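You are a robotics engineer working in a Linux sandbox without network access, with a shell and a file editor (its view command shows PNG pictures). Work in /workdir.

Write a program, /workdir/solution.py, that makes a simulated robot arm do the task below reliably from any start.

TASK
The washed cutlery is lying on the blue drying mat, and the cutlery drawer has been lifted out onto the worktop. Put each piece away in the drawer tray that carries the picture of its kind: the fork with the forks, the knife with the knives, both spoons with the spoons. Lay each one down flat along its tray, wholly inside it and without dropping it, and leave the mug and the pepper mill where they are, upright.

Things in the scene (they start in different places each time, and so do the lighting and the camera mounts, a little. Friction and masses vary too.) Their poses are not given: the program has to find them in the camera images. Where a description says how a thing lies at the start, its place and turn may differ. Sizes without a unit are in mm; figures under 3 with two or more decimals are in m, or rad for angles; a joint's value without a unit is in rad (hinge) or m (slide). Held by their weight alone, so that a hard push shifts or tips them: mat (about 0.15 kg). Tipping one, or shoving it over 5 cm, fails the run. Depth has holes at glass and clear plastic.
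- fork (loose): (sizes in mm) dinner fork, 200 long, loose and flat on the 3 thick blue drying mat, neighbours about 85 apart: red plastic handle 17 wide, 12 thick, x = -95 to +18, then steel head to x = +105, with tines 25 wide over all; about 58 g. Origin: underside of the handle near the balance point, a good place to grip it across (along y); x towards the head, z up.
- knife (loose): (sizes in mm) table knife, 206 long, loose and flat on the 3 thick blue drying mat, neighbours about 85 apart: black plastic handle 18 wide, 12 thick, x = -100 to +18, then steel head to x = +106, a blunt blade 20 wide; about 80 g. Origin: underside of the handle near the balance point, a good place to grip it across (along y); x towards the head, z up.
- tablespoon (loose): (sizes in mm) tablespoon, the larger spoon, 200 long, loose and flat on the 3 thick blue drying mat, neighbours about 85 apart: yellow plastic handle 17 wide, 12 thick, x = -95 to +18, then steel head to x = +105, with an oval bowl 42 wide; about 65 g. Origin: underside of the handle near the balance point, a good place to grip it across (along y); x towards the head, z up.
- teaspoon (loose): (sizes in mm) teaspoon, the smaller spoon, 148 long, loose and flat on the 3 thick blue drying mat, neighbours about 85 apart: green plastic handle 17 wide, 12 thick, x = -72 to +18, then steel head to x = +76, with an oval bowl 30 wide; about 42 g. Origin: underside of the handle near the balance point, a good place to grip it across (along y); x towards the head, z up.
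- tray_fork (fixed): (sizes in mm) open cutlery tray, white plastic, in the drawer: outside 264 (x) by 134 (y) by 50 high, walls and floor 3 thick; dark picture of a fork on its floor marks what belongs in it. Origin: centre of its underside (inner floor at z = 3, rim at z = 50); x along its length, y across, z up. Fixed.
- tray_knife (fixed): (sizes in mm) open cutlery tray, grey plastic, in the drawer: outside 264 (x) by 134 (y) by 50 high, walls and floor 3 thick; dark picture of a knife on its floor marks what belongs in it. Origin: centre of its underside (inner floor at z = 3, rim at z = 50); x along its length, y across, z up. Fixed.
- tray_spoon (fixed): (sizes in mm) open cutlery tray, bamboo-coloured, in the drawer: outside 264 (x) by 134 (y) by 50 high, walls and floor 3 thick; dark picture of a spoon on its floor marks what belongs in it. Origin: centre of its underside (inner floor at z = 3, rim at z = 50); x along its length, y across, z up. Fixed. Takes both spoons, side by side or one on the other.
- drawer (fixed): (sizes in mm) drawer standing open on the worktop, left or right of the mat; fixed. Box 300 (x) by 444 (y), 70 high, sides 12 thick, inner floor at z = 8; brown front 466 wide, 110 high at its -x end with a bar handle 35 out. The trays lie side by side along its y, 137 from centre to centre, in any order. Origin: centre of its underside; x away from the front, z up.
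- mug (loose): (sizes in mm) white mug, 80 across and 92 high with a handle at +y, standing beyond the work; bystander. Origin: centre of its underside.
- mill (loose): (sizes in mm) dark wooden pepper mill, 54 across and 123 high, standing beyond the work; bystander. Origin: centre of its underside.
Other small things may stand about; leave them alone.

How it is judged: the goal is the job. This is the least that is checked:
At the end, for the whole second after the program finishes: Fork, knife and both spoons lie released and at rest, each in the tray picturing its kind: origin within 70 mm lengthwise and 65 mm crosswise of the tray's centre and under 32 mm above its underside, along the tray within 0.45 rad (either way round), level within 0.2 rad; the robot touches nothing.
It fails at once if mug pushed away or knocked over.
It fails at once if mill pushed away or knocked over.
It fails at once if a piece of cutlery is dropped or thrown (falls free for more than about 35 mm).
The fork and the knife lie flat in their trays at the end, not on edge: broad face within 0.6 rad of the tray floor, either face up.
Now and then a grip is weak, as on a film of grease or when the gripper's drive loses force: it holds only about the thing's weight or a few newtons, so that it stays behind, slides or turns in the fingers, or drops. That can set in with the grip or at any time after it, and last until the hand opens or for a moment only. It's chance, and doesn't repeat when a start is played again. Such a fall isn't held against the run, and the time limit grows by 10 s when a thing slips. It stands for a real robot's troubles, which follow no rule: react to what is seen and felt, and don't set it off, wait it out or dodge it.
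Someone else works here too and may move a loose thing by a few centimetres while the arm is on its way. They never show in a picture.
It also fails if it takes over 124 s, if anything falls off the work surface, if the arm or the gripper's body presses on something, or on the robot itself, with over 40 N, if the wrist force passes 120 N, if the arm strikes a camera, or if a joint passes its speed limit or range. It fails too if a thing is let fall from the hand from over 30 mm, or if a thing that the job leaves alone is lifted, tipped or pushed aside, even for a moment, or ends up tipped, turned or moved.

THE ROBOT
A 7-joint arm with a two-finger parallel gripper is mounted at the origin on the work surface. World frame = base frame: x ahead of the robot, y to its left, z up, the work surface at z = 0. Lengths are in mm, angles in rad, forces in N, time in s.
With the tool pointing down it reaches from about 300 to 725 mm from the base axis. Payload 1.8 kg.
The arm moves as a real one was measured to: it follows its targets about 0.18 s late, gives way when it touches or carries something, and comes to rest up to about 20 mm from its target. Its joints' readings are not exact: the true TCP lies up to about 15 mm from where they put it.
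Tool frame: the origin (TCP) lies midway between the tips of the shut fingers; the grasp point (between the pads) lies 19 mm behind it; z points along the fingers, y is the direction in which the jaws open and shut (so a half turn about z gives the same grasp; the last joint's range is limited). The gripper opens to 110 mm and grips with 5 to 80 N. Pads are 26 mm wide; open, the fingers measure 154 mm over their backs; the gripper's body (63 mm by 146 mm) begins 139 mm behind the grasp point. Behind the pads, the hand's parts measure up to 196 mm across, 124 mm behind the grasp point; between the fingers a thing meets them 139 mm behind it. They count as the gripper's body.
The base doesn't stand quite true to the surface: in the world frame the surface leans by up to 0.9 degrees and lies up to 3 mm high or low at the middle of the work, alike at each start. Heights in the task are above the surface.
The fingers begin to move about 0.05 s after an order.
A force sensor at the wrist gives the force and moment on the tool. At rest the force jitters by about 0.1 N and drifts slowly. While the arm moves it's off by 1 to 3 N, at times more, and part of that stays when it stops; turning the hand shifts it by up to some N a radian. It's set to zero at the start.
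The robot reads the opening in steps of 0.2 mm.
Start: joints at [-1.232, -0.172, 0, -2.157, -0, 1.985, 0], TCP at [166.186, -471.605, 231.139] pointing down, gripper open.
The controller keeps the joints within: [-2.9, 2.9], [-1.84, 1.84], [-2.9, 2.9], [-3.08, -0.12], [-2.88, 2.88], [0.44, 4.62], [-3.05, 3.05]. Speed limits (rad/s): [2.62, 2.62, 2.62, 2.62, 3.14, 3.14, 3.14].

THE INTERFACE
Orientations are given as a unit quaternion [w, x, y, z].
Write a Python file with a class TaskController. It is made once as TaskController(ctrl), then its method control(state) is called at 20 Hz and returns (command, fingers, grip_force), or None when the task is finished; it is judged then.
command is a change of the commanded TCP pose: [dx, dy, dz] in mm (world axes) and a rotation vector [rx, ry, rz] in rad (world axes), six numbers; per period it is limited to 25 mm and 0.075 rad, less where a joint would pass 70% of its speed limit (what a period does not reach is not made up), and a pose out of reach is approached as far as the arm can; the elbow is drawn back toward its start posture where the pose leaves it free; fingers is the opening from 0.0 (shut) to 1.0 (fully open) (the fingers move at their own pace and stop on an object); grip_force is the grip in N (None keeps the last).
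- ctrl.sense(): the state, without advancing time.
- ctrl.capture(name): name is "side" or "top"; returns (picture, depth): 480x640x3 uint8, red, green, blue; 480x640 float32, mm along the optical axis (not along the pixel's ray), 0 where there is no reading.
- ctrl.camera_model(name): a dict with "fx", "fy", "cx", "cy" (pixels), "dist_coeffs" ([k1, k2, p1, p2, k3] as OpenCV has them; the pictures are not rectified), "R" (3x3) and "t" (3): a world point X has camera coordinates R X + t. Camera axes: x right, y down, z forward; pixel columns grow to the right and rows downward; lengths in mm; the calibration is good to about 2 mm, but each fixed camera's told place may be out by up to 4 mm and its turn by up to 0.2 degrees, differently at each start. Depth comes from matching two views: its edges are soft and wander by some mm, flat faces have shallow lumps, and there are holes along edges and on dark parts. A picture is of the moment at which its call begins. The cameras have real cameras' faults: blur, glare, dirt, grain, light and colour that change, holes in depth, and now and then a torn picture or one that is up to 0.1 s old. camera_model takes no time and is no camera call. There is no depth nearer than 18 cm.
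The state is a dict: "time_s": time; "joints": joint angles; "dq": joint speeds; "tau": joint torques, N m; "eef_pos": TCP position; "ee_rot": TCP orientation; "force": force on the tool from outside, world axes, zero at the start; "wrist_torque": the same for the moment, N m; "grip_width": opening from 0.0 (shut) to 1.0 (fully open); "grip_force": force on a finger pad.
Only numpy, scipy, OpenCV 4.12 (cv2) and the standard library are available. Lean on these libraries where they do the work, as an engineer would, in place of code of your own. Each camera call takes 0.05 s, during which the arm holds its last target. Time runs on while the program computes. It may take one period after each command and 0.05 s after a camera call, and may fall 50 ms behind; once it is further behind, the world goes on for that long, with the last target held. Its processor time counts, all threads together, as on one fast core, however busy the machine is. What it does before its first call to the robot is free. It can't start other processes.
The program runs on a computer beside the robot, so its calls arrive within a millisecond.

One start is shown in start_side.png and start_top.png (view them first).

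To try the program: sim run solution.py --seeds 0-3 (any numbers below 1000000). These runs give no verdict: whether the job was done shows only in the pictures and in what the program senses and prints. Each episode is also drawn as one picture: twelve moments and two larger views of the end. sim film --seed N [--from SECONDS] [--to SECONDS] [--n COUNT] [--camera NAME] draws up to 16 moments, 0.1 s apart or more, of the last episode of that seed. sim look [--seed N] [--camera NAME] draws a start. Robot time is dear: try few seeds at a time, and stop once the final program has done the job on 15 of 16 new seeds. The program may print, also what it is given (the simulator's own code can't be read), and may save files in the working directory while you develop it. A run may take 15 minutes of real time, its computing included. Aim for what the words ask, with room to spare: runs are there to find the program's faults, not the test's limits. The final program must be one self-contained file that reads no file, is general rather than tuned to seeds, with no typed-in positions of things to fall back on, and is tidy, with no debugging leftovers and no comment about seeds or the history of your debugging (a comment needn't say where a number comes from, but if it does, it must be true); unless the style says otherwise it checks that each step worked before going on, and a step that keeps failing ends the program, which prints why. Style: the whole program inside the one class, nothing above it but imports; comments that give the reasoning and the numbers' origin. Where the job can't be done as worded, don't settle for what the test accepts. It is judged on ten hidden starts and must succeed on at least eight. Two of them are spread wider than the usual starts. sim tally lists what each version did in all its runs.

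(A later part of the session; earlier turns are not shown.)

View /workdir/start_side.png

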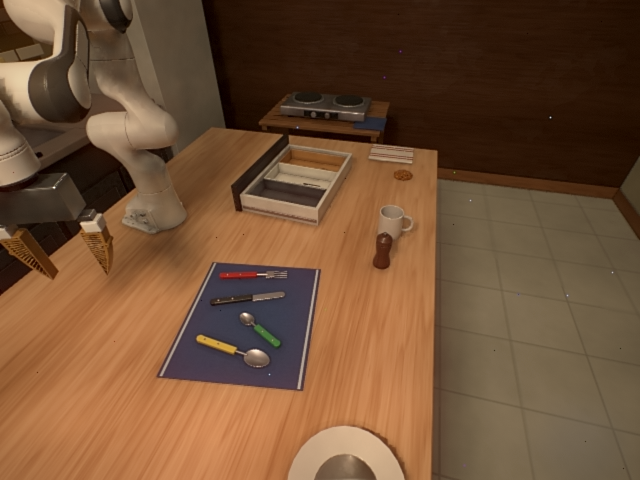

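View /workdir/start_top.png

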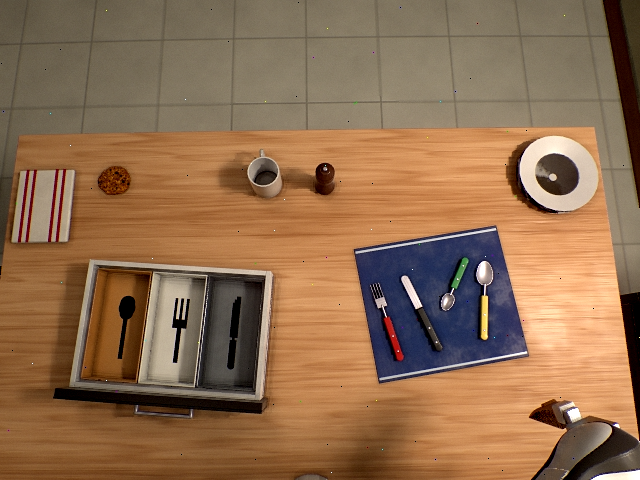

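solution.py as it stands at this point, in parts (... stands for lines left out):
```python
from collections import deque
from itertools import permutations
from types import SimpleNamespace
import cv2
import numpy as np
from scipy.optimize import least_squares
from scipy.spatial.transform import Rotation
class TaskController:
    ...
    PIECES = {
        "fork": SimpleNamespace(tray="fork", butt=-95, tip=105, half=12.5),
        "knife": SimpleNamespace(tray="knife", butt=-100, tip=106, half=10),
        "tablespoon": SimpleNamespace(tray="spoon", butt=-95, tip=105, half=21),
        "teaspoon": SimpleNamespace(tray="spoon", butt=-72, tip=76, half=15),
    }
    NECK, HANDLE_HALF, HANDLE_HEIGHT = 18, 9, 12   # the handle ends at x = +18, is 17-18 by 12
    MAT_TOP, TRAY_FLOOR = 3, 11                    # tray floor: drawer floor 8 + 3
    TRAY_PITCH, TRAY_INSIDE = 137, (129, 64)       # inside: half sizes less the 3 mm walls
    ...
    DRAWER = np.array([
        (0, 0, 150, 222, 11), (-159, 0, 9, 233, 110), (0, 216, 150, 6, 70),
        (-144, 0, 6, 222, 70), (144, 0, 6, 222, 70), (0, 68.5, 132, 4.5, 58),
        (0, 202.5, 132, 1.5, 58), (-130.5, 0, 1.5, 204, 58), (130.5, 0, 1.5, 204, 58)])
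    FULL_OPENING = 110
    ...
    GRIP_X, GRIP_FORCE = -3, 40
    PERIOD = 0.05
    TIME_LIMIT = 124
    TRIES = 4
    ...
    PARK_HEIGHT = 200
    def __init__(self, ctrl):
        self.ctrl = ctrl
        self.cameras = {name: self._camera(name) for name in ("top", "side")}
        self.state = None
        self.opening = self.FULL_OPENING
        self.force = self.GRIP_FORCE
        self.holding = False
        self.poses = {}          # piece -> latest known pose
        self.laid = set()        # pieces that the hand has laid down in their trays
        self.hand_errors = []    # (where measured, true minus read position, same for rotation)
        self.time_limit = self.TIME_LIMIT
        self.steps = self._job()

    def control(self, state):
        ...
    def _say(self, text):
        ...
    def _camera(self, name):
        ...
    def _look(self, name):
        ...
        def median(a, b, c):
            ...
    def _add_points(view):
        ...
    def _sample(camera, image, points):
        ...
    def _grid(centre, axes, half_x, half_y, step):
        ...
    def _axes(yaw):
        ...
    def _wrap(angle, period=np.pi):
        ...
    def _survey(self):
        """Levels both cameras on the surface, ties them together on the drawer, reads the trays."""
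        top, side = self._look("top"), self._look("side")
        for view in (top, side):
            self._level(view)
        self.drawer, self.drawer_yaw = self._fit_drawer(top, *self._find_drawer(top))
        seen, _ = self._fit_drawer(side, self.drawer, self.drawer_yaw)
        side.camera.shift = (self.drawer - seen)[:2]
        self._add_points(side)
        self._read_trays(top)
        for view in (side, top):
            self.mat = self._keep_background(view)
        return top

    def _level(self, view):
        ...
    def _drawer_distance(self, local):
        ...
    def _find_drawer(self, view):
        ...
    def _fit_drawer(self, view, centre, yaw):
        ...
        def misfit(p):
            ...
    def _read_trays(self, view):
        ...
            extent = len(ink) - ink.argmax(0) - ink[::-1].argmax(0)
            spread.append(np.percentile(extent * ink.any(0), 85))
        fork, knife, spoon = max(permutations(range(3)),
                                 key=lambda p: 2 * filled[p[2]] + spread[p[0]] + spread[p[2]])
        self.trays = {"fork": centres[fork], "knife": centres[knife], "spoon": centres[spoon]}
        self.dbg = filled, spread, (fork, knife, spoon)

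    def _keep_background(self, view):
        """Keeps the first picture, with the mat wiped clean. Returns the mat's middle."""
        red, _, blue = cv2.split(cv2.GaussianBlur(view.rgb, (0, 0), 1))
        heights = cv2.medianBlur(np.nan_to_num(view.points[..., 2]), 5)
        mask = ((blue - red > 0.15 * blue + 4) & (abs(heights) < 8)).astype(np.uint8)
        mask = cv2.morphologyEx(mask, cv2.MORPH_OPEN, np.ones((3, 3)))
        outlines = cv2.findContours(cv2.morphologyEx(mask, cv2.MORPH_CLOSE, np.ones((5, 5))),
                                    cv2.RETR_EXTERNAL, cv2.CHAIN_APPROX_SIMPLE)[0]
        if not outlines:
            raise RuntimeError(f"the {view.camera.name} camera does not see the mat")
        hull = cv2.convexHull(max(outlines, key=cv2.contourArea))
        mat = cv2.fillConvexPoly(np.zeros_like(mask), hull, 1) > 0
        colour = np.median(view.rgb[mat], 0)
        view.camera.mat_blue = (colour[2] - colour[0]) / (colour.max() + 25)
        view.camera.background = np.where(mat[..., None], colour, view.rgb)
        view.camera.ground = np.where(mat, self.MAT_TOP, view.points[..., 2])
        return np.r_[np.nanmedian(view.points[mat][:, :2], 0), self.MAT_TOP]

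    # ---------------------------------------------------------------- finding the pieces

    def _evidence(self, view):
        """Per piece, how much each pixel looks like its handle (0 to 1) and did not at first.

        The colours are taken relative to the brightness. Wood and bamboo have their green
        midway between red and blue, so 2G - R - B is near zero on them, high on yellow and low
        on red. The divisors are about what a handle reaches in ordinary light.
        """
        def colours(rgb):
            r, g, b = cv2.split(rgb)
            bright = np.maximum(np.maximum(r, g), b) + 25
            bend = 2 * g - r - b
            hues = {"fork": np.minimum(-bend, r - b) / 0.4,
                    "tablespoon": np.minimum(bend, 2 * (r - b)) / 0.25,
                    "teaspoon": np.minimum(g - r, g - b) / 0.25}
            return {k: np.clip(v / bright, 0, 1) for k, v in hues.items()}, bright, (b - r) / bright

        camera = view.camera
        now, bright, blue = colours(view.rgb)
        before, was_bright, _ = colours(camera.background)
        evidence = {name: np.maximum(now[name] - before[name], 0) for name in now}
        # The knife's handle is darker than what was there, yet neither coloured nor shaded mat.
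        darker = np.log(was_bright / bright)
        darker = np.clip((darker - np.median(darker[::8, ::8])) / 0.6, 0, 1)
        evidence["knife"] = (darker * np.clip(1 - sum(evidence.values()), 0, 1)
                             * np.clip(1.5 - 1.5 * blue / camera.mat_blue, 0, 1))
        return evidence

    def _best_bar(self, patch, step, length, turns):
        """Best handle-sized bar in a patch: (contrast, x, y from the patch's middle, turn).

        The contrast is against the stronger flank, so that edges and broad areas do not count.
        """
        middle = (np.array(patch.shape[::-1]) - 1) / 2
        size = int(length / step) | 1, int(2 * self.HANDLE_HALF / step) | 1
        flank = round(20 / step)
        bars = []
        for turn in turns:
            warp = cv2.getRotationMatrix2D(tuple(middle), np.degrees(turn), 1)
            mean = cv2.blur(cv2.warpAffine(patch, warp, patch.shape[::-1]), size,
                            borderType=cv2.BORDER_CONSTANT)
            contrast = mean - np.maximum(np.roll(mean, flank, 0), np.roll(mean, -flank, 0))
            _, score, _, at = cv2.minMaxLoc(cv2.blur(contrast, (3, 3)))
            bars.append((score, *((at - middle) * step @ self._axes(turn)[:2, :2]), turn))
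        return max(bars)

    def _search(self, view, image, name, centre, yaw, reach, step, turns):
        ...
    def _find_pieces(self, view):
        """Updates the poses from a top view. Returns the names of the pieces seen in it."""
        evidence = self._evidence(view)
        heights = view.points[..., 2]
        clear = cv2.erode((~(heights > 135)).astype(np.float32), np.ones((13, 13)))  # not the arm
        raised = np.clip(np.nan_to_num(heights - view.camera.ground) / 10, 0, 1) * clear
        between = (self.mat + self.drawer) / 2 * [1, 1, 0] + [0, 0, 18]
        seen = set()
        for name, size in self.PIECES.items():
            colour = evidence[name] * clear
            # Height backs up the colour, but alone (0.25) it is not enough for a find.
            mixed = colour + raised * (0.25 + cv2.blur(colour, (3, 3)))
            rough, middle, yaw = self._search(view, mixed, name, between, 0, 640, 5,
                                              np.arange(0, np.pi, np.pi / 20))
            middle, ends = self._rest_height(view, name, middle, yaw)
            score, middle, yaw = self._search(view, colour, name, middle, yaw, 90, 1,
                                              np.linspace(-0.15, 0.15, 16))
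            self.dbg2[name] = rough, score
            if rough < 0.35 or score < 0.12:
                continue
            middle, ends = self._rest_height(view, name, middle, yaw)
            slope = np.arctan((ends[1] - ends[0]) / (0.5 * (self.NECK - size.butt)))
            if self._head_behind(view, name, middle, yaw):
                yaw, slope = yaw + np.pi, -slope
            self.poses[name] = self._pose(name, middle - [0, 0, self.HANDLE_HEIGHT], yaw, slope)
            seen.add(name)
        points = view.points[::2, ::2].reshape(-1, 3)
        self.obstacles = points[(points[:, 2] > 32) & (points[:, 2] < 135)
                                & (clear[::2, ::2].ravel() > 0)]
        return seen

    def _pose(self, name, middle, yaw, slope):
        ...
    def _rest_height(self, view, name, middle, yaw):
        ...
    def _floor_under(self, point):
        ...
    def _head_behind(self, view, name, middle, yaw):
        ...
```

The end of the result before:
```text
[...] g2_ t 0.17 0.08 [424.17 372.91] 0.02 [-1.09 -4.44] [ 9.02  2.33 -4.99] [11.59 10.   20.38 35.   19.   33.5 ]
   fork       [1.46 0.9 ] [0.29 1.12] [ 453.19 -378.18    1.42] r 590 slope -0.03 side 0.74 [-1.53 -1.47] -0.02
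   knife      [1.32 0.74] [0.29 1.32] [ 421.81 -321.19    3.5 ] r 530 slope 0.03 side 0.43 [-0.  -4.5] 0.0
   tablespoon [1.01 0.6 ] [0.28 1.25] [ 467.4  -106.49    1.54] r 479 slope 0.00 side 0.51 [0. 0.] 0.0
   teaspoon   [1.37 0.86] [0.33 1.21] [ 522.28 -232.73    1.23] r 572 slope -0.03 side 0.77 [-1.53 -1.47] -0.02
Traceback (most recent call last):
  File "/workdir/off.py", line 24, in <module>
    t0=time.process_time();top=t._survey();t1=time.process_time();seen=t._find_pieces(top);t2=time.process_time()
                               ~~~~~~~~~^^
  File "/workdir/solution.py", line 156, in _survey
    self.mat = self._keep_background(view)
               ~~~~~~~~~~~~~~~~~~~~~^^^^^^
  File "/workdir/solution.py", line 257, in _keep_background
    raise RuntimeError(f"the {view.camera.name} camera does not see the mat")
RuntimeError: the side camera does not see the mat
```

```bash
cd /workdir; cat > v7.py <<'E'
import pickle,cv2,numpy as np,glob
T=[]
for n in (1,3,10,13,16,11):
    d=pickle.load(open(glob.glob(f'data/g{n}_*')[0],'rb'))
    C=np.median([x[0] for x in d['side']],0).astype(np.uint8)[...,::-1]
    T.append(cv2.resize(C[110:310,170:470],None,fx=2,fy=2,interpolation=cv2.INTER_CUBIC))
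for n in (14,11,17):
    d=pickle.load(open(glob.glob(f'data/g{n}_*')[0],'rb'))
    C=np.median([x[0] for x in d['top']],0).astype(np.uint8)[...,::-1]
    x=50 if n==11 else 280
    T.append(cv2.resize(C[160:360,x:x+300],None,fx=2,fy=2,interpolation=cv2.INTER_CUBIC))
cv2.imwrite('m.png',np.vstack([np.hstack(T[:3]),np.hstack(T[3:6]),np.hstack(T[6:])]))
E
python3 v7.py
```

View /workdir/m.png

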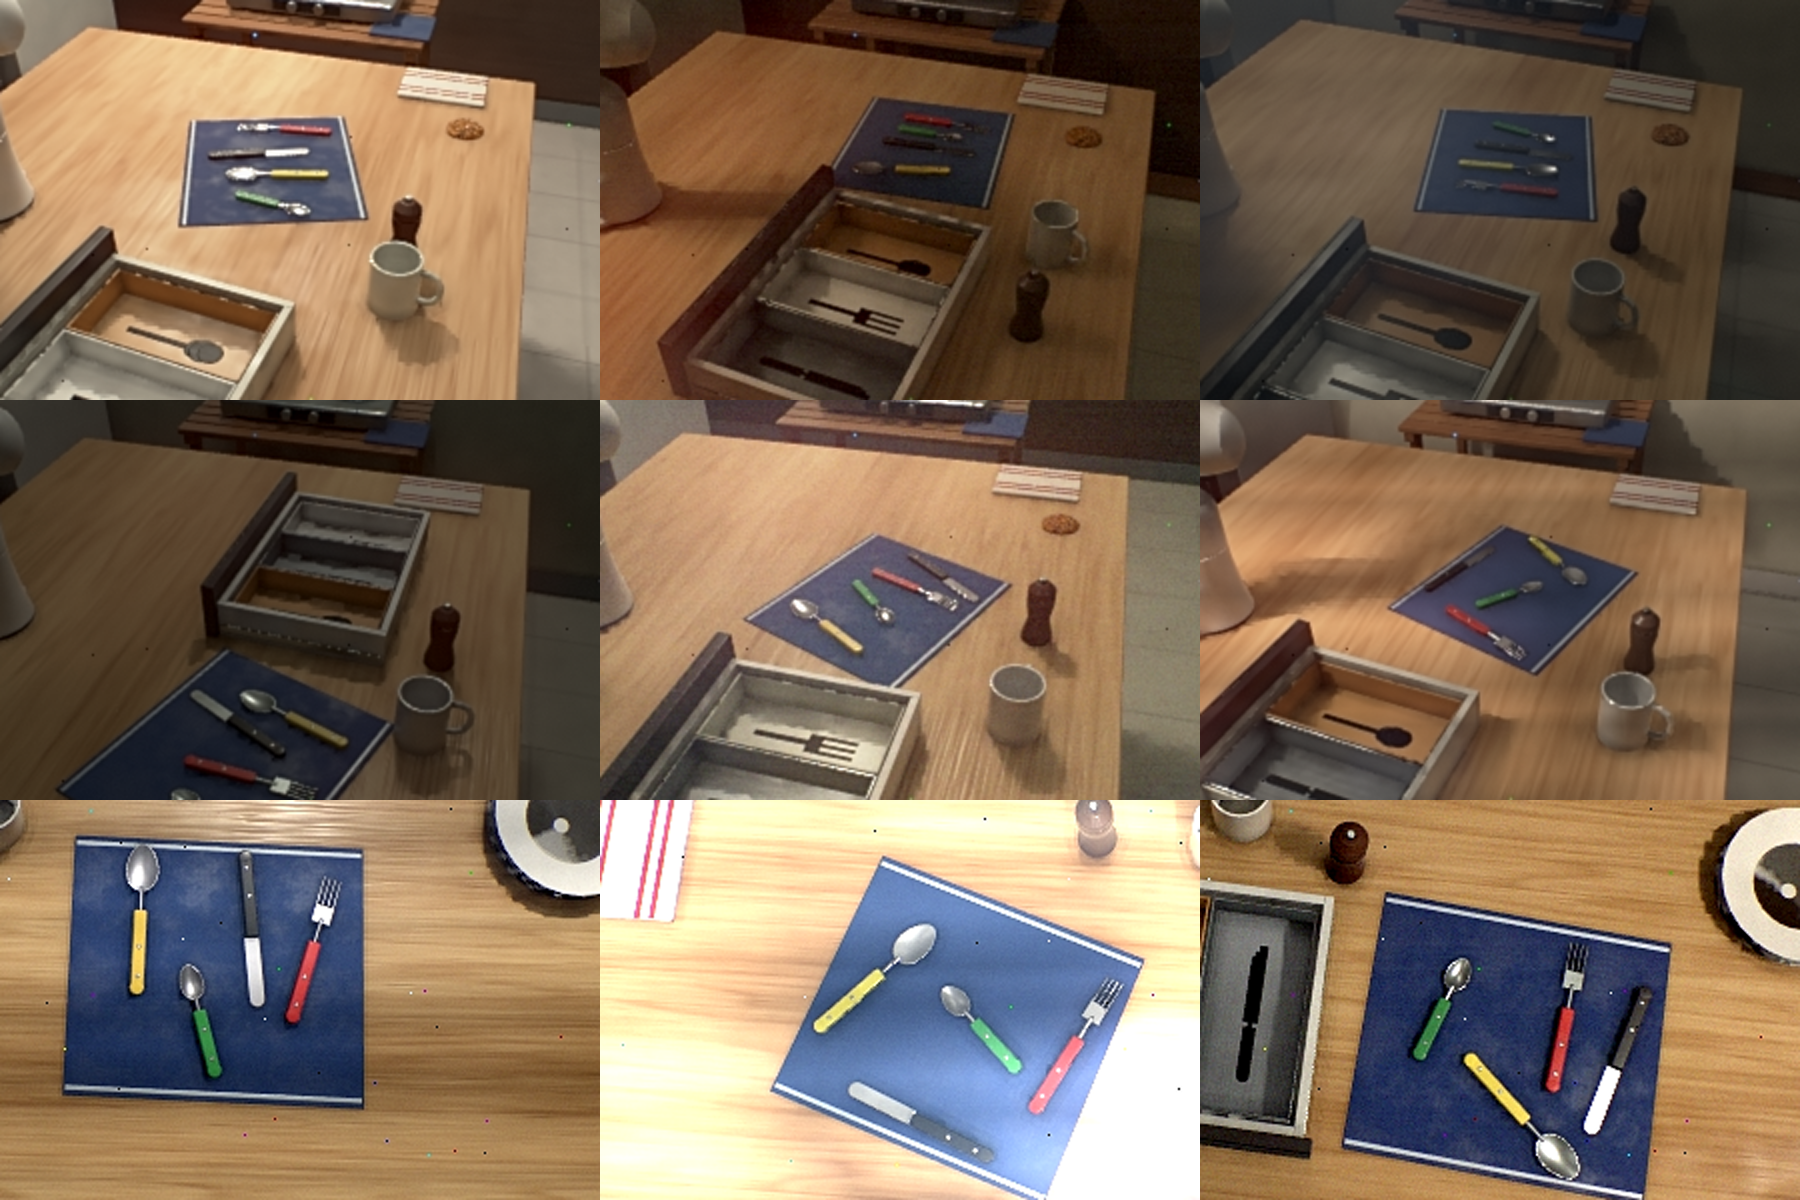

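```bash
cd /workdir; python3 - <<'E'
s=open('solution.py').read()
a=s.index("        for view in (side, top):\n            self.mat"); b=s.index("        return top")
s=s[:a]+"""        outline = self._find_mat(top)
        self.mat = np.r_[outline.mean(0), self.MAT_TOP]
        for view in (top, side):
            self._keep_background(view, outline)
"""+s[b:]
a=s.index("    def _keep_background"); b=s.index("    # ---------------------------------------------------------------- finding the pieces")
s=s[:a]+'''    def _find_mat(self, view):
        """The corners of the largest blue area at the surface's height."""
        red, _, blue = cv2.split(cv2.GaussianBlur(view.rgb, (0, 0), 1))
        heights = cv2.medianBlur(np.nan_to_num(view.points[..., 2], nan=99), 5)
        mask = ((blue - red > 0.1 * blue + 3) & (abs(heights - self.MAT_TOP) < 6)).astype(np.uint8)
        mask = cv2.morphologyEx(mask, cv2.MORPH_OPEN, np.ones((3, 3)))
        count, labels, stats, _ = cv2.connectedComponentsWithStats(
            cv2.morphologyEx(mask, cv2.MORPH_CLOSE, np.ones((7, 7))))
        if count < 2:
            raise RuntimeError("the top camera does not see the mat")
        largest = labels == 1 + stats[1:, cv2.CC_STAT_AREA].argmax()
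        return cv2.boxPoints(cv2.minAreaRect(self._on_level(view.camera, self.MAT_TOP)[largest]))

    @staticmethod
    def _on_level(camera, height):
        """Where each pixel's line of sight meets a level plane of the table frame (x, y)."""
        normal = np.r_[-camera.plane[:2], 1]
        depth = (height + camera.plane[2] - normal @ camera.origin) / (camera.rays @ normal)
        return np.float32(camera.rays[..., :2] * depth[..., None] + camera.origin[:2] + camera.shift)

    def _keep_background(self, view, outline):
        """Keeps the first picture with the mat wiped clean: only the pieces differ from it."""
        camera = view.camera
        spots = self._on_level(camera, self.MAT_TOP) - outline[0]
        mat = np.ones(spots.shape[:2], bool)
        for edge in outline[[1, 3]] - outline[0]:
            share = spots @ edge / (edge @ edge)
            mat &= (share > 0) & (share < 1)
        colour = np.median(view.rgb[mat], 0)
        camera.mat = mat
        camera.mat_blue = (colour[2] - colour[0]) / (colour.max() + 25)
        camera.background = np.where(mat[..., None], colour, view.rgb)
        camera.ground = np.where(mat, self.MAT_TOP, view.points[..., 2])

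'''+s[b:]
a=s.index("        # The knife's handle is darker"); b=s.index("    def _best_bar")
s=s[:a]+'''        # The knife's handle is darker than what was there, and neither coloured nor mat-blue.
        # Taking off the local median leaves out shadows and changes of light. Glare can make it
        # nearly as bright as the mat, so less darkness is asked for there.
        darker = np.log(was_bright / bright)
        broad = cv2.medianBlur(np.clip(128 + 64 * darker, 0, 255).astype(np.uint8), 25)
        darker = darker - (broad / np.float32(64) - 2) + np.float32(0.12) * camera.mat
        evidence["knife"] = (np.clip(darker / 0.45, 0, 1)
                             * np.clip(1 - sum(evidence.values()), 0, 1)
                             * np.clip(2 * (camera.mat_blue - blue) / max(camera.mat_blue, 0.1), 0, 1))
        # Height backs up the colour: it tells the knife's handle from a blade that mirrors dark.
        raised = np.clip(np.nan_to_num(view.points[..., 2] - camera.ground, nan=6) / 10, 0, 1)
        arm = view.points[..., 2] > 135
        view.clear = cv2.erode((~arm).astype(np.float32), np.ones((9, 9)))
        return {name: np.float32(e * (1 + cv2.blur(raised, (3, 3))) / 2 * view.clear)
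                for name, e in evidence.items()}

'''+s[b:]
a=s.index("        heights = view.points[..., 2]\n        clear"); b=s.index("            middle, ends = self._rest_height(view, name, middle, yaw)\n            slope")
s=s[:a]+'''        between = (self.mat + self.drawer) / 2 * [1, 1, 0] + [0, 0, 18]
        seen = set()
        for name, size in self.PIECES.items():
            rough, middle, yaw = self._search(view, evidence[name], name, between, 0, 640, 4,
                                              np.arange(0, np.pi, np.pi / 20))
            middle, ends = self._rest_height(view, name, middle, yaw)
            score, middle, yaw = self._search(view, evidence[name], name, middle, yaw, 90, 1,
                                              np.linspace(-0.15, 0.15, 16))
            self.dbg2[name] = rough, score
            if score < 0.15:
                continue
'''+s[b:]
s=s.replace("(clear[::2, ::2]","(view.clear[::2, ::2]")
s+='''
    # ---------------------------------------------------------------- the side camera's checks

    def _hand_distance(self, local, opening):
        """Signed distance from the hand, for points with z measured up from the fingertips.

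        The sizes were fitted to side-camera depth pictures: a 49 by 146 box from 158 to 223,
        and fingers 26 wide that thicken from 8 at the tip to 38.
        """
        x, y, z = abs(local[:, 0]), abs(local[:, 1]), local[:, 2]
        body = np.max([x - 24.3, y - 73, z - 223, 158 - z], 0)
        y = y - opening / 2
        finger = np.max([x - 13 - 0.01 * z, -y, (y - 8 - 0.4 * z) / 1.08, y - 38, -z, z - 115], 0)
        return np.minimum(body, finger)

    def _in_hand_frame(self, view):
        """The view's points about the fingertips: x, y as the tool's, z up along the fingers."""
        tip, rotation = self._hand()
        local = (view.points - tip.astype(np.float32)) @ rotation.as_matrix().astype(np.float32)
        return local

    def _measure_hand(self, view):
        """Fits the hand's shape to the depth and corrects the joints' readings by the result."""
        local = self._in_hand_frame(view).reshape(-1, 3)
        x, y, z = abs(local[:, 0]), abs(local[:, 1]), local[:, 2]
        # Fingers above the piece, the body's flanks, and its top where the wrist does not cover it.
        local = local[(x < 50) & (y < 105) & (((z > 20) & (z < 105)) | ((z > 165) & (z < 210))
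                                             | ((z >= 210) & (z < 240) & (y > 52)))]
        local = local[::len(local) // 800 + 1].astype(float)
        if len(local) < 100:
            self._say("the side camera does not see the hand: keeping the last correction")
            return
        opening = self.state["grip_width"] * self.FULL_OPENING

        def misfit(p):
            # Turns are scaled by the hand's length, and held lightly to the last correction.
            moved = Rotation.from_rotvec(-p[3:] / 200).apply(local - p[:3])
            return np.r_[self._hand_distance(moved, opening), 0.3 * p[3:]]

        fit = np.zeros(6)
        for scale in (6, 2):
            fit = least_squares(misfit, fit, loss="cauchy", f_scale=scale, ftol=1e-4).x
        self.dbg4 = fit, np.mean(abs(misfit(fit)) < 3), len(local)
        if np.mean(abs(misfit(fit)) < 3) < 0.55 or np.linalg.norm(fit[:3]) > 30:
            self._say("the hand's shape does not fit: keeping the last correction")
            return
        rotation = self._hand()[1]
        self.offset = self.offset + rotation.apply(fit[:3])
        self.tilt = Rotation.from_rotvec(rotation.apply(fit[3:] / 200) * [1, 1, 0]) * self.tilt

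    def _has_moved(self, view, name):
        """Whether the side camera sees the handle clearly somewhere else than it was."""
        pose, evidence = self.poses[name], self._evidence(view)[name]
        axis = pose.middle * [1, 1, 0] + [0, 0, self.MAT_TOP + self.HANDLE_HEIGHT / 2]
        best, middle, yaw = self._search(view, evidence, name, axis, pose.yaw, 120, 1.5,
                                         np.linspace(-0.6, 0.6, 21))
        along, across, _ = abs(self._axes(pose.yaw) @ (middle - axis))
        axes, length = self._axes(pose.yaw), self.NECK - self.PIECES[name].butt
        rows = self._sample(view.camera, evidence, self._grid(axis, axes, length / 2, 12, 1.5))
        here = np.convolve(rows.mean(1), np.ones(13) / 13, "valid").max()
        self.dbg5 = best, here, along, across, yaw - pose.yaw
        return best > 0.12 and here < 0.9 * best and (along > 12 or across > 7
                                                      or abs(yaw - pose.yaw) > 0.15)

    # ---------------------------------------------------------------- moving

    def _hand(self):
        """Fingertip position and orientation in the table frame; upright has no rotation."""
        read = Rotation.from_quat(self.state["ee_rot"], scalar_first=True)
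        return (self.state["eef_pos"] + self.offset,
                self.tilt * read * Rotation.from_rotvec([np.pi, 0, 0]))

    def _hand_yaw(self):
        x_axis = self._hand()[1].as_matrix()[:, 0]
        return np.arctan2(x_axis[1], x_axis[0])

    def _rebase(self):
        """Takes the hand's present pose as the reference."""
        self.trail = deque([self._hand()] * 6, maxlen=6)

    def _step(self, position, rotation, steer=(1, 1, 1)):
        """One period: moves the reference on, and steers out what friction holds back.

        Stiction leaves the arm some 6 mm short. While the reference is slow, the error against
        the reference of 0.25 s ago (the arm's lag) is fed back at about 2.5 per second.
        """
        last_position, last_rotation = self.trail[-1]
        self.trail.append((np.array(position, float), rotation))
        move, turn = position - last_position, (rotation * last_rotation.inv()).as_rotvec()
        old_position, old_rotation = self.trail[0]
        if np.linalg.norm(position - old_position) < 25 and (
                rotation * old_rotation.inv()).magnitude() < 0.08:
            tip, now = self._hand()
            move = move + np.clip(0.13 * (old_position - tip), -1.5, 1.5) * steer
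            turn = turn + 0.1 * (old_rotation * now.inv()).as_rotvec() * max(steer)
        yield np.r_[move, turn]
        if self.holding and self.state["grip_width"] * self.FULL_OPENING < 8:
            self.holding = False
            self._say("the piece has slipped out of the fingers")

    def _move(self, position, rotation=None, speed=400):
        """A straight, smooth move. The peak speeds keep the joints below 70 % of their limits."""
        start, first = self.trail[-1]
        turn = np.zeros(3) if rotation is None else (rotation * first.inv()).as_rotvec()
        distance = np.linalg.norm(position - start)
        seconds = max(np.pi / 2 * max(distance / speed, np.linalg.norm(turn) / 1.1),
                      np.sqrt(distance / 200), 0.1)
        for phase in np.linspace(0, np.pi, int(seconds / self.PERIOD) + 2)[1:]:
            share = (1 - np.cos(phase)) / 2
            yield from self._step(start + share * (position - start),
                                  Rotation.from_rotvec(share * turn) * first)

    def _rise(self, height):
        position = self.trail[-1][0]
        yield from self._move(np.r_[position[:2], max(height, position[2])])

    def _wait(self, seconds, steer=(0, 0, 0)):
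        for _ in range(round(seconds / self.PERIOD)):
            yield from self._step(*self.trail[-1], steer)

    def _settle(self, tolerance, seconds=1.5):
        """Steers until the hand is still and, in x and y, within tolerance of the reference."""
        for _ in range(round(seconds / self.PERIOD)):
            before = self._hand()[0]
            yield from self._step(*self.trail[-1])
            tip = self._hand()[0]
            if (np.linalg.norm((tip - self.trail[-1][0])[:2]) < tolerance
                    and np.linalg.norm(tip - before) < 0.5):
                return

    def _touch_down(self, expected):
        """Lowers the hand until it feels something, then takes the load off again.

        Returns the height of the contact, or None if there is none by 15 mm below the expected.
        At 30 mm/s the lag adds about 7 mm, or 6 N, to the 3 N that stop the hand.
        """
        unloaded = self.state["force"][2]
        while True:
            position, rotation = self.trail[-1]
            height = self._hand()[0][2]
            if height < expected - 15 or position[2] < expected - 50:
                return None
            if self.state["force"][2] - unloaded > 3:
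                yield from self._wait(0.15)
                if self.state["force"][2] - unloaded > 2.5:
                    break
            speed = 30 if position[2] < expected + 22 else 55
            yield from self._step(position - [0, 0, speed * self.PERIOD], rotation, (1, 1, 0))
        height = self._hand()[0][2]
        for _ in range(12):
            if self.state["force"][2] - unloaded < 3 or self._hand()[0][2] > height + 0.7:
                break
            position, rotation = self.trail[-1]
            yield from self._step(position + [0, 0, 1.5], rotation, (0, 0, 0))
        return height

    def _fingers(self, opening):
        """Sets the opening and waits until the fingers have stopped. Returns the opening."""
        self.opening = opening
        yield from self._wait(0.15)
        for _ in range(30):
            before = self.state["grip_width"]
            yield from self._wait(0.1)
            if abs(self.state["grip_width"] - before) * self.FULL_OPENING < 0.3:
                break
        return self.state["grip_width"] * self.FULL_OPENING

    def _orientation(self, position, yaw, slope=0):
        """The hand along yaw or its opposite, whichever keeps the last joint nearer its middle.

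        Returns the rotation and +1 or -1 for which of the two it is.
        """
        radial = np.arctan2(position[1], position[0])
        chosen = radial + self._wrap(yaw - radial)
        sign = np.sign(np.cos(chosen - yaw))
        return Rotation.from_euler("ZY", [chosen, -sign * slope]), sign

    def _travel(self, target, rotation, lowest):
        """Goes above the target, 30 mm over whatever stands within a piece's reach of the way."""
        start = self.trail[-1][0]
        way = (target - start)[:2]
        spots = self.obstacles[:, :2] - start[:2]
        nearest = np.clip(spots @ way / max(way @ way, 1), 0, 1)[:, None] * way
        near = np.linalg.norm(spots - nearest, axis=1) < 125
        height = max(lowest, np.max(self.obstacles[near, 2], initial=0) + 30)
        yield from self._rise(height)
        yield from self._move(np.r_[target[:2], height], rotation)

    # ---------------------------------------------------------------- the job

    def _park_and_look(self):
        """Draws the arm out of the top camera's view, to the nearer side, and finds the pieces."""
        park = self.park * [1, np.sign(self.trail[-1][0][1] * self.park[1]), 1]
        yield from self._travel(park, self._orientation(park, self._hand_yaw())[0], park[2])
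        yield from self._wait(0.3)
        return self._find_pieces(self._look("top"))

    def _outline(self, name, pose):
        """Points along both edges of a piece, at the height of its top."""
        size = self.PIECES[name]
        x = np.arange(size.butt, size.tip, 4.0)
        half = np.where(x < self.NECK + 0.25 * size.tip, self.HANDLE_HALF, size.half)
        centre = pose.origin + x[:, None] * pose.along + [0, 0, self.HANDLE_HEIGHT]
        across = half[:, None] * self._axes(pose.yaw)[1]
        return np.vstack([centre - across, centre + across])

    def _plan_grip(self, name):
        """Puts each finger midway between the handle and what is next to it.

        Returns the grip's x on the piece, the fingertips' position and the opening.
        """
        pose = self.poses[name]
        others = [self._outline(n, p) for n, p in self.poses.items() if n != name]
        axes = self._axes(pose.yaw)
        local = (np.vstack([self.obstacles, *others]) - pose.origin) @ axes.T
        local = local[(abs(local[:, 1]) > self.HANDLE_HALF + 1) & (local[:, 2] > 3)]
        plans = []
        for x in self.GRIP_X - np.array([0, 8, 16, 24]):
            near = local[abs(local[:, 0] - x) < 20]
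            room = abs(near[:, 1]) - np.minimum(6 + 0.4 * near[:, 2], 38) - self.HANDLE_HALF
            left, right = (np.clip(np.min(room[side * near[:, 1] > 0], initial=99) / 2, 3, 15)
                           for side in (1, -1))
            plans.append((min(left, right, 8) + 0.1 * x, x, left, right))
        _, x, left, right = max(plans)
        return (x, pose.origin + x * pose.along + (left - right) / 2 * axes[1],
                2 * self.HANDLE_HALF + left + right)

    def _pick(self, name, trust_top):
        """Grips a piece. Returns its origin's x and its direction (+1, -1) in the hand, or None."""
        pose = self.poses[name]
        slope = np.clip(pose.slope, -0.5, 0.5) if abs(pose.slope) > 0.15 else 0
        x, target, self.opening = self._plan_grip(name)
        rotation, sign = self._orientation(target, pose.yaw, slope)
        yield from self._travel(target, rotation, target[2] + 75)
        yield from self._move(target + [0, 0, 75])
        yield from self._wait(0.45)
        view = self._look("side")
        self._measure_hand(view)
        on_mat = np.linalg.norm(target - self.mat) < 220 and target[2] < 9
        if on_mat and not trust_top and self._has_moved(view, name):
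            self._say(f"the {name} has been moved")
            return None
        self._rebase()
        yield from self._move(target + [0, 0, 30], rotation)
        yield from self._settle(2)
        floor = self._floor_under(target)
        if target[2] < floor + 10:
            contact = yield from self._touch_down(floor)
            self.dbg6 = contact, self._hand()[0] - target
            if contact is None or contact > floor + 8:
                self._say(f"the fingers did not reach the surface beside the {name}")
                return None
        else:
            # It lies across a rim: there is no floor to feel, so the depth's height must do.
            yield from self._touch_down(target[2] + 11)
        width = yield from self._fingers(0)
        if not 10 < width < 23:
            self._say(f"the fingers closed to {width:.0f} mm, which is not the {name}'s handle")
            yield from self._fingers(40)
            return None
        self.holding = True
        self._rebase()
        self.dbg7 = width
        return -x * sign, sign

    def _plan_place(self, name):
        """Where in its tray the piece's middle is to lie."""
        size, axes = self.PIECES[name], self._axes(self.drawer_yaw)
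        centre = self.trays[size.tray]
        # 19 mm aside keeps two bowls apart and the open fingers (half opening 14, 27 thick at
        # the rim) off the wall; it also leaves the black knife visible beside its black picture.
        aside = 0 if name == "fork" else 19 * np.sign(axes[1] @ (self.drawer - centre) + 1)
        for other, pose in self.poses.items():
            local = axes @ (pose.middle - centre)
            if other != name and (abs(local[:2]) < self.TRAY_INSIDE).all():
                aside = -19 * np.sign(local[1])
        return centre + aside * axes[1]

    def _place(self, name, origin_x, sign):
        """Carries the piece to its tray and lays it down. Returns whether it did."""
        size, spot = self.PIECES[name], self._plan_place(name)
        rotation, _ = self._orientation(spot, self.drawer_yaw)
        along = rotation.apply([1, 0, 0])
        middle_x = origin_x + sign * (size.butt + size.tip) / 2
        target = spot - middle_x * along
        yield from self._travel(target, rotation, 100)
        yield from self._move(np.r_[target[:2], 100])
        yield from self._wait(0.45)
        if not self.holding:
            return False
        view = self._look("side")
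        self._measure_hand(view)
        self._rebase()
        yield from self._move(np.r_[target[:2], 72], rotation)
        yield from self._settle(2)
        contact = yield from self._touch_down(self.TRAY_FLOOR)
        self.dbg6 = contact, self._hand()[0] - target
        if not self.holding:
            return False
        self.holding = False
        yield from self._fingers(28)
        self._rebase()
        handle = spot - sign * along * (size.tip - self.NECK) / 2
        self.poses[name] = self._pose(name, handle, np.arctan2(*(sign * along)[1::-1]), 0)
        return True

    def _is_put_away(self, name):
        """Whether the piece is seen flat in its tray, along it and with both ends inside."""
        size, pose = self.PIECES[name], self.poses[name]
        ends = pose.origin + np.outer([size.butt, size.tip], pose.along) - self.trays[size.tray]
        ends = ends @ self._axes(self.drawer_yaw).T
        return ((abs(ends[:, :2]) < np.add(self.TRAY_INSIDE, 7)).all() and ends[:, 2].mean() < 12
                and abs(pose.slope) < 0.15 and abs(self._wrap(pose.yaw - self.drawer_yaw)) < 0.35)

    def _job(self):
        self.park = np.r_[self.state["eef_pos"][:2], self.PARK_HEIGHT]
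        top = self._survey()
        self.offset = np.array([0, 0, -top.camera.plane @ np.r_[self.mat[:2], 1]])
        self.tilt = Rotation.identity()
        self._rebase()
        seen = self._find_pieces(top)
        for name in sorted(seen):
            grip = yield from self._pick(name, False)
            if grip:
                yield from self._place(name, *grip)
            yield from self._rise(100)
        seen = yield from self._park_and_look()
        print({n: self._is_put_away(n) for n in seen})
'''
s=s.replace("""        self.hand_errors = []    # (where measured, true minus read position, same for rotation)
""","")
open('solution.py','w').write(s)
E
OMP_NUM_THREADS=1 python3 off.py | grep -v -e fork -e 'spoon.*side 0.[4-9]'
```

View /workdir/o0.png

View /workdir/o1.png

```text
g0_ t 0.19 0.16 [390.78 304.  ] 0.09 [-3.53  5.37] [ 8.7   8.26 -6.44] [11.2  10.   20.38 35.   19.   34.  ]
   knife      [0.52 0.72] [0.28 1.15] [ 605.98 -289.23    0.62] r 671 slope -0.02 side 0.51 [-3.  3.] 0.0
g10 t 0.19 0.15 [ 520.23 -329.02] -0.07 [-0.29 -4.46] [10.27  6.81 -8.99] [11.59 10.2  20.38 35.   19.   33.5 ]
   knife      [0.55 0.75] [0.33 1.02] [526.94 340.32   2.12] r 627 slope 0.01 side 0.27 [1.5 0. ] 0.0
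   teaspoon   [0.57 0.74] [0.27 1.17] [508.01 408.51   1.84] r 652 slope -0.01 side 0.18 [-3.    0.12] -0.04
g11 t 0.18 0.15 [ 397.4  -343.88] -0.09 [-5.04  2.25] [ 6.09  3.17 -2.51] [10.79 10.   20.18 35.   20.   34.  ]
   knife      [0.34 0.47] [0.29 0.89] [392.31 259.3    0.97] r 470 slope 0.00 side 0.33 [-2.82 -4.62] 0.04
g12 t 0.18 0.15 [414.39 356.7 ] -0.06 [7.95 3.26] [11.76  7.06 -9.76] [11.59 10.   20.2  36.   19.   33.  ]
   knife      [0.51 0.67] [0.34 1.21] [ 635.92 -219.1     2.37] r 673 slope 0.02 side 0.60 [ 6. -0.] 0.0
g13 t 0.17 0.14 [578.16 278.3 ] -0.05 [4.3  1.36] [13.59  4.05 -4.35] [12.38 10.   20.58 36.   19.   34.5 ]
   knife      [0.51 0.69] [0.41 1.28] [ 524.13 -146.57    1.97] r 544 slope 0.01 side 0.41 [-2.72  4.67] -0.06
g14 t 0.17 0.14 [436.38 363.4 ] 0.07 [-0.99  3.87] [10.67  3.85 -4.23] [12.38 10.   20.   35.   18.   34.  ]
   knife      [0.3  0.41] [0.05 1.31] [ 649.48 -238.45    1.21] r 692 slope -0.01 side 0.67 [-1.5 -0. ] 0.0
g15 t 0.19 0.14 [ 449.12 -313.76] -0.09 [ 0.44 -0.67] [ 8.75  5.93 -7.06] [11.98 10.   20.58 35.   20.   33.5 ]
   knife      [0.49 0.67] [0.36 1.38] [630.24 124.98   1.95] r 643 slope -0.01 side 0.57 [3.  1.5] 0.0
g16 t 0.18 0.14 [ 496.36 -364.55] -0.02 [-3.15  4.6 ] [ 7.84  5.62 -6.6 ] [11.59 10.2  20.2  35.   20.   33.5 ]
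   knife      [0.55 0.74] [0.26 1.02] [594.8  252.85   2.93] r 646 slope 0.01 side 0.20 [ -9.  -10.5] 0.0
   tablespoon [0.55 0.76] [0.28 1.24] [438.14  44.5    2.48] r 440 slope 0.03 side 0.32 [1.5 0. ] 0.0
g17 t 0.19 0.13 [562.54 164.87] -0.03 [-0.36  1.05] [11.7   1.88 -8.63] [11.79 10.39 20.38 35.   20.   33.5 ]
   knife      [0.3  0.39] [0.4  1.32] [ 552.92 -441.05    2.2 ] r 707 slope -0.00 side 0.57 [-3.03  1.44] 0.02
g18 t 0.18 0.13 [455.92 208.68] -0.08 [ 0.6  -1.31] [ 8.68  6.16 -9.53] [10.98 10.   20.38 34.   19.   35.  ]
   knife      [0.52 0.68] [0.22 0.95] [ 462.63 -374.04    2.99] r 595 slope 0.00 side 0.58 [-1.5 -1.5] 0.0
g19 t 0.19 0.13 [558.39 182.56] -0.09 [1.26 5.76] [10.16  5.02 -9.83] [11.79 10.   20.38 35.   20.   33.5 ]
   knife      [0.44 0.59] [0.32 1.33] [ 466.09 -220.32    2.71] r 516 slope 0.04 side 0.63 [1.5 0. ] 0.0
g1_ t 0.18 0.13 [ 457.95 -376.62] -0.1 [2.9  1.82] [ 9.07  5.62 -4.38] [11.59 10.   19.77 36.   19.   33.5 ]
   knife      [0.4  0.52] [0.14 1.43] [417.44 285.43   0.79] r 506 slope -0.03 side 0.34 [ 1.5 -9. ] 0.0
   teaspoon   [0.57 0.75] [0.29 1.26] [495.82 129.93   1.26] r 513 slope -0.02 side 0.32 [-1.5 -0. ] 0.0
g2_ t 0.19 0.13 [424.17 372.91] 0.02 [-1.09 -4.44] [ 9.02  2.33 -4.99] [11.59 10.   20.38 35.   19.   33.5 ]
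   knife      [0.52 0.7 ] [0.36 1.31] [ 422.32 -320.26    3.51] r 530 slope 0.03 side 0.43 [-1.5 -3. ] 0.0
g3_ t 0.20 0.13 [ 528.15 -156.18] -0.09 [-1.04 -0.19] [ 8.65  4.63 -6.09] [11.79 10.   16.   35.5  20.   33.  ]
   knife      [0.46 0.65] [0.23 1.12] [494.92 363.45   0.28] r 614 slope -0.01 side 0.25 [51.02  0.48] -0.02
   tablespoon [0.55 0.77] [0.4  1.15] [474.5  262.19   1.27] r 542 slope -0.00 side 0.35 [-0. -3.] 0.0
   teaspoon   [0.57 0.78] [0.24 1.14] [484.91 415.49   1.1 ] r 639 slope -0.02 side 0.36 [-4.25  3.35] -0.08
g4_ t 0.18 0.14 [ 460.14 -387.29] -0.08 [ 0.05 -1.85] [12.55  4.2  -6.02] [11.98 10.   20.38 36.   35.   34.  ]
   knife      [0.39 0.5 ] [0.43 1.48] [547.98 317.59   0.09] r 633 slope -0.01 side 0.54 [3.  1.5] 0.0
g5_ t 0.19 0.14 [439.14 321.49] -0.05 [1.41 3.79] [ 10.02   5.16 -11.05] [11.79 10.   20.77 35.   19.   34.  ]
   knife      [0.54 0.67] [0.22 1.1 ] [ 472.23 -125.32    1.93] r 489 slope -0.02 side 0.24 [-1.5 10.5] 0.0
g6_ t 0.17 0.15 [ 460.91 -282.98] -0.02 [-1.21  2.54] [10.14  1.39 -7.53] [11.98 10.   20.18 35.   19.   34.  ]
   knife      [0.42 0.61] [0.37 1.02] [460.53 390.93   1.29] r 604 slope -0.03 side 0.26 [-1.08 -8.94] -0.12
   tablespoon [0.58 0.81] [0.22 1.07] [469.23 478.44   1.67] r 670 slope 0.00 side 0.34 [ 1.5 12. ] 0.0
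   teaspoon   [0.57 0.78] [0.6  1.11] [350.37 268.23   1.44] r 441 slope -0.03 side 0.16 [12.  13.5] 0.0
g7_ t 0.17 0.14 [ 419.75 -313.92] 0.05 [0.42 1.73] [ 8.04  4.66 -4.34] [11.98 10.   20.58 35.   20.   34.  ]
   knife      [0.5  0.66] [0.32 1.39] [474.05 328.23   3.37] r 577 slope 0.00 side 0.57 [ 1.5 -0. ] 0.0
g8_ t 0.17 0.14 [533.54 304.84] -0.06 [ 0.59 -1.86] [12.51  3.14 -6.7 ] [11.98 10.   20.38 35.   20.   34.  ]
   knife      [0.51 0.7 ] [0.14 1.19] [ 545.61 -436.27    1.59] r 699 slope -0.02 side 0.40 [-1.41  4.53] -0.02
g9_ t 0.18 0.14 [542.55 304.35] 0.06 [10.   -0.99] [ 9.85  5.33 -6.01] [11.59 10.   20.   34.   19.   33.  ]
   knife      [0.34 0.47] [0.36 1.13] [ 505.26 -101.64    1.98] r 515 slope -0.00 side 0.28 [ 3.77 -9.33] -0.08
   tablespoon [0.57 0.77] [0.42 1.15] [ 461.   -339.37    1.86] r 572 slope 0.02 side 0.37 [-0.  -1.5] 0.0
```

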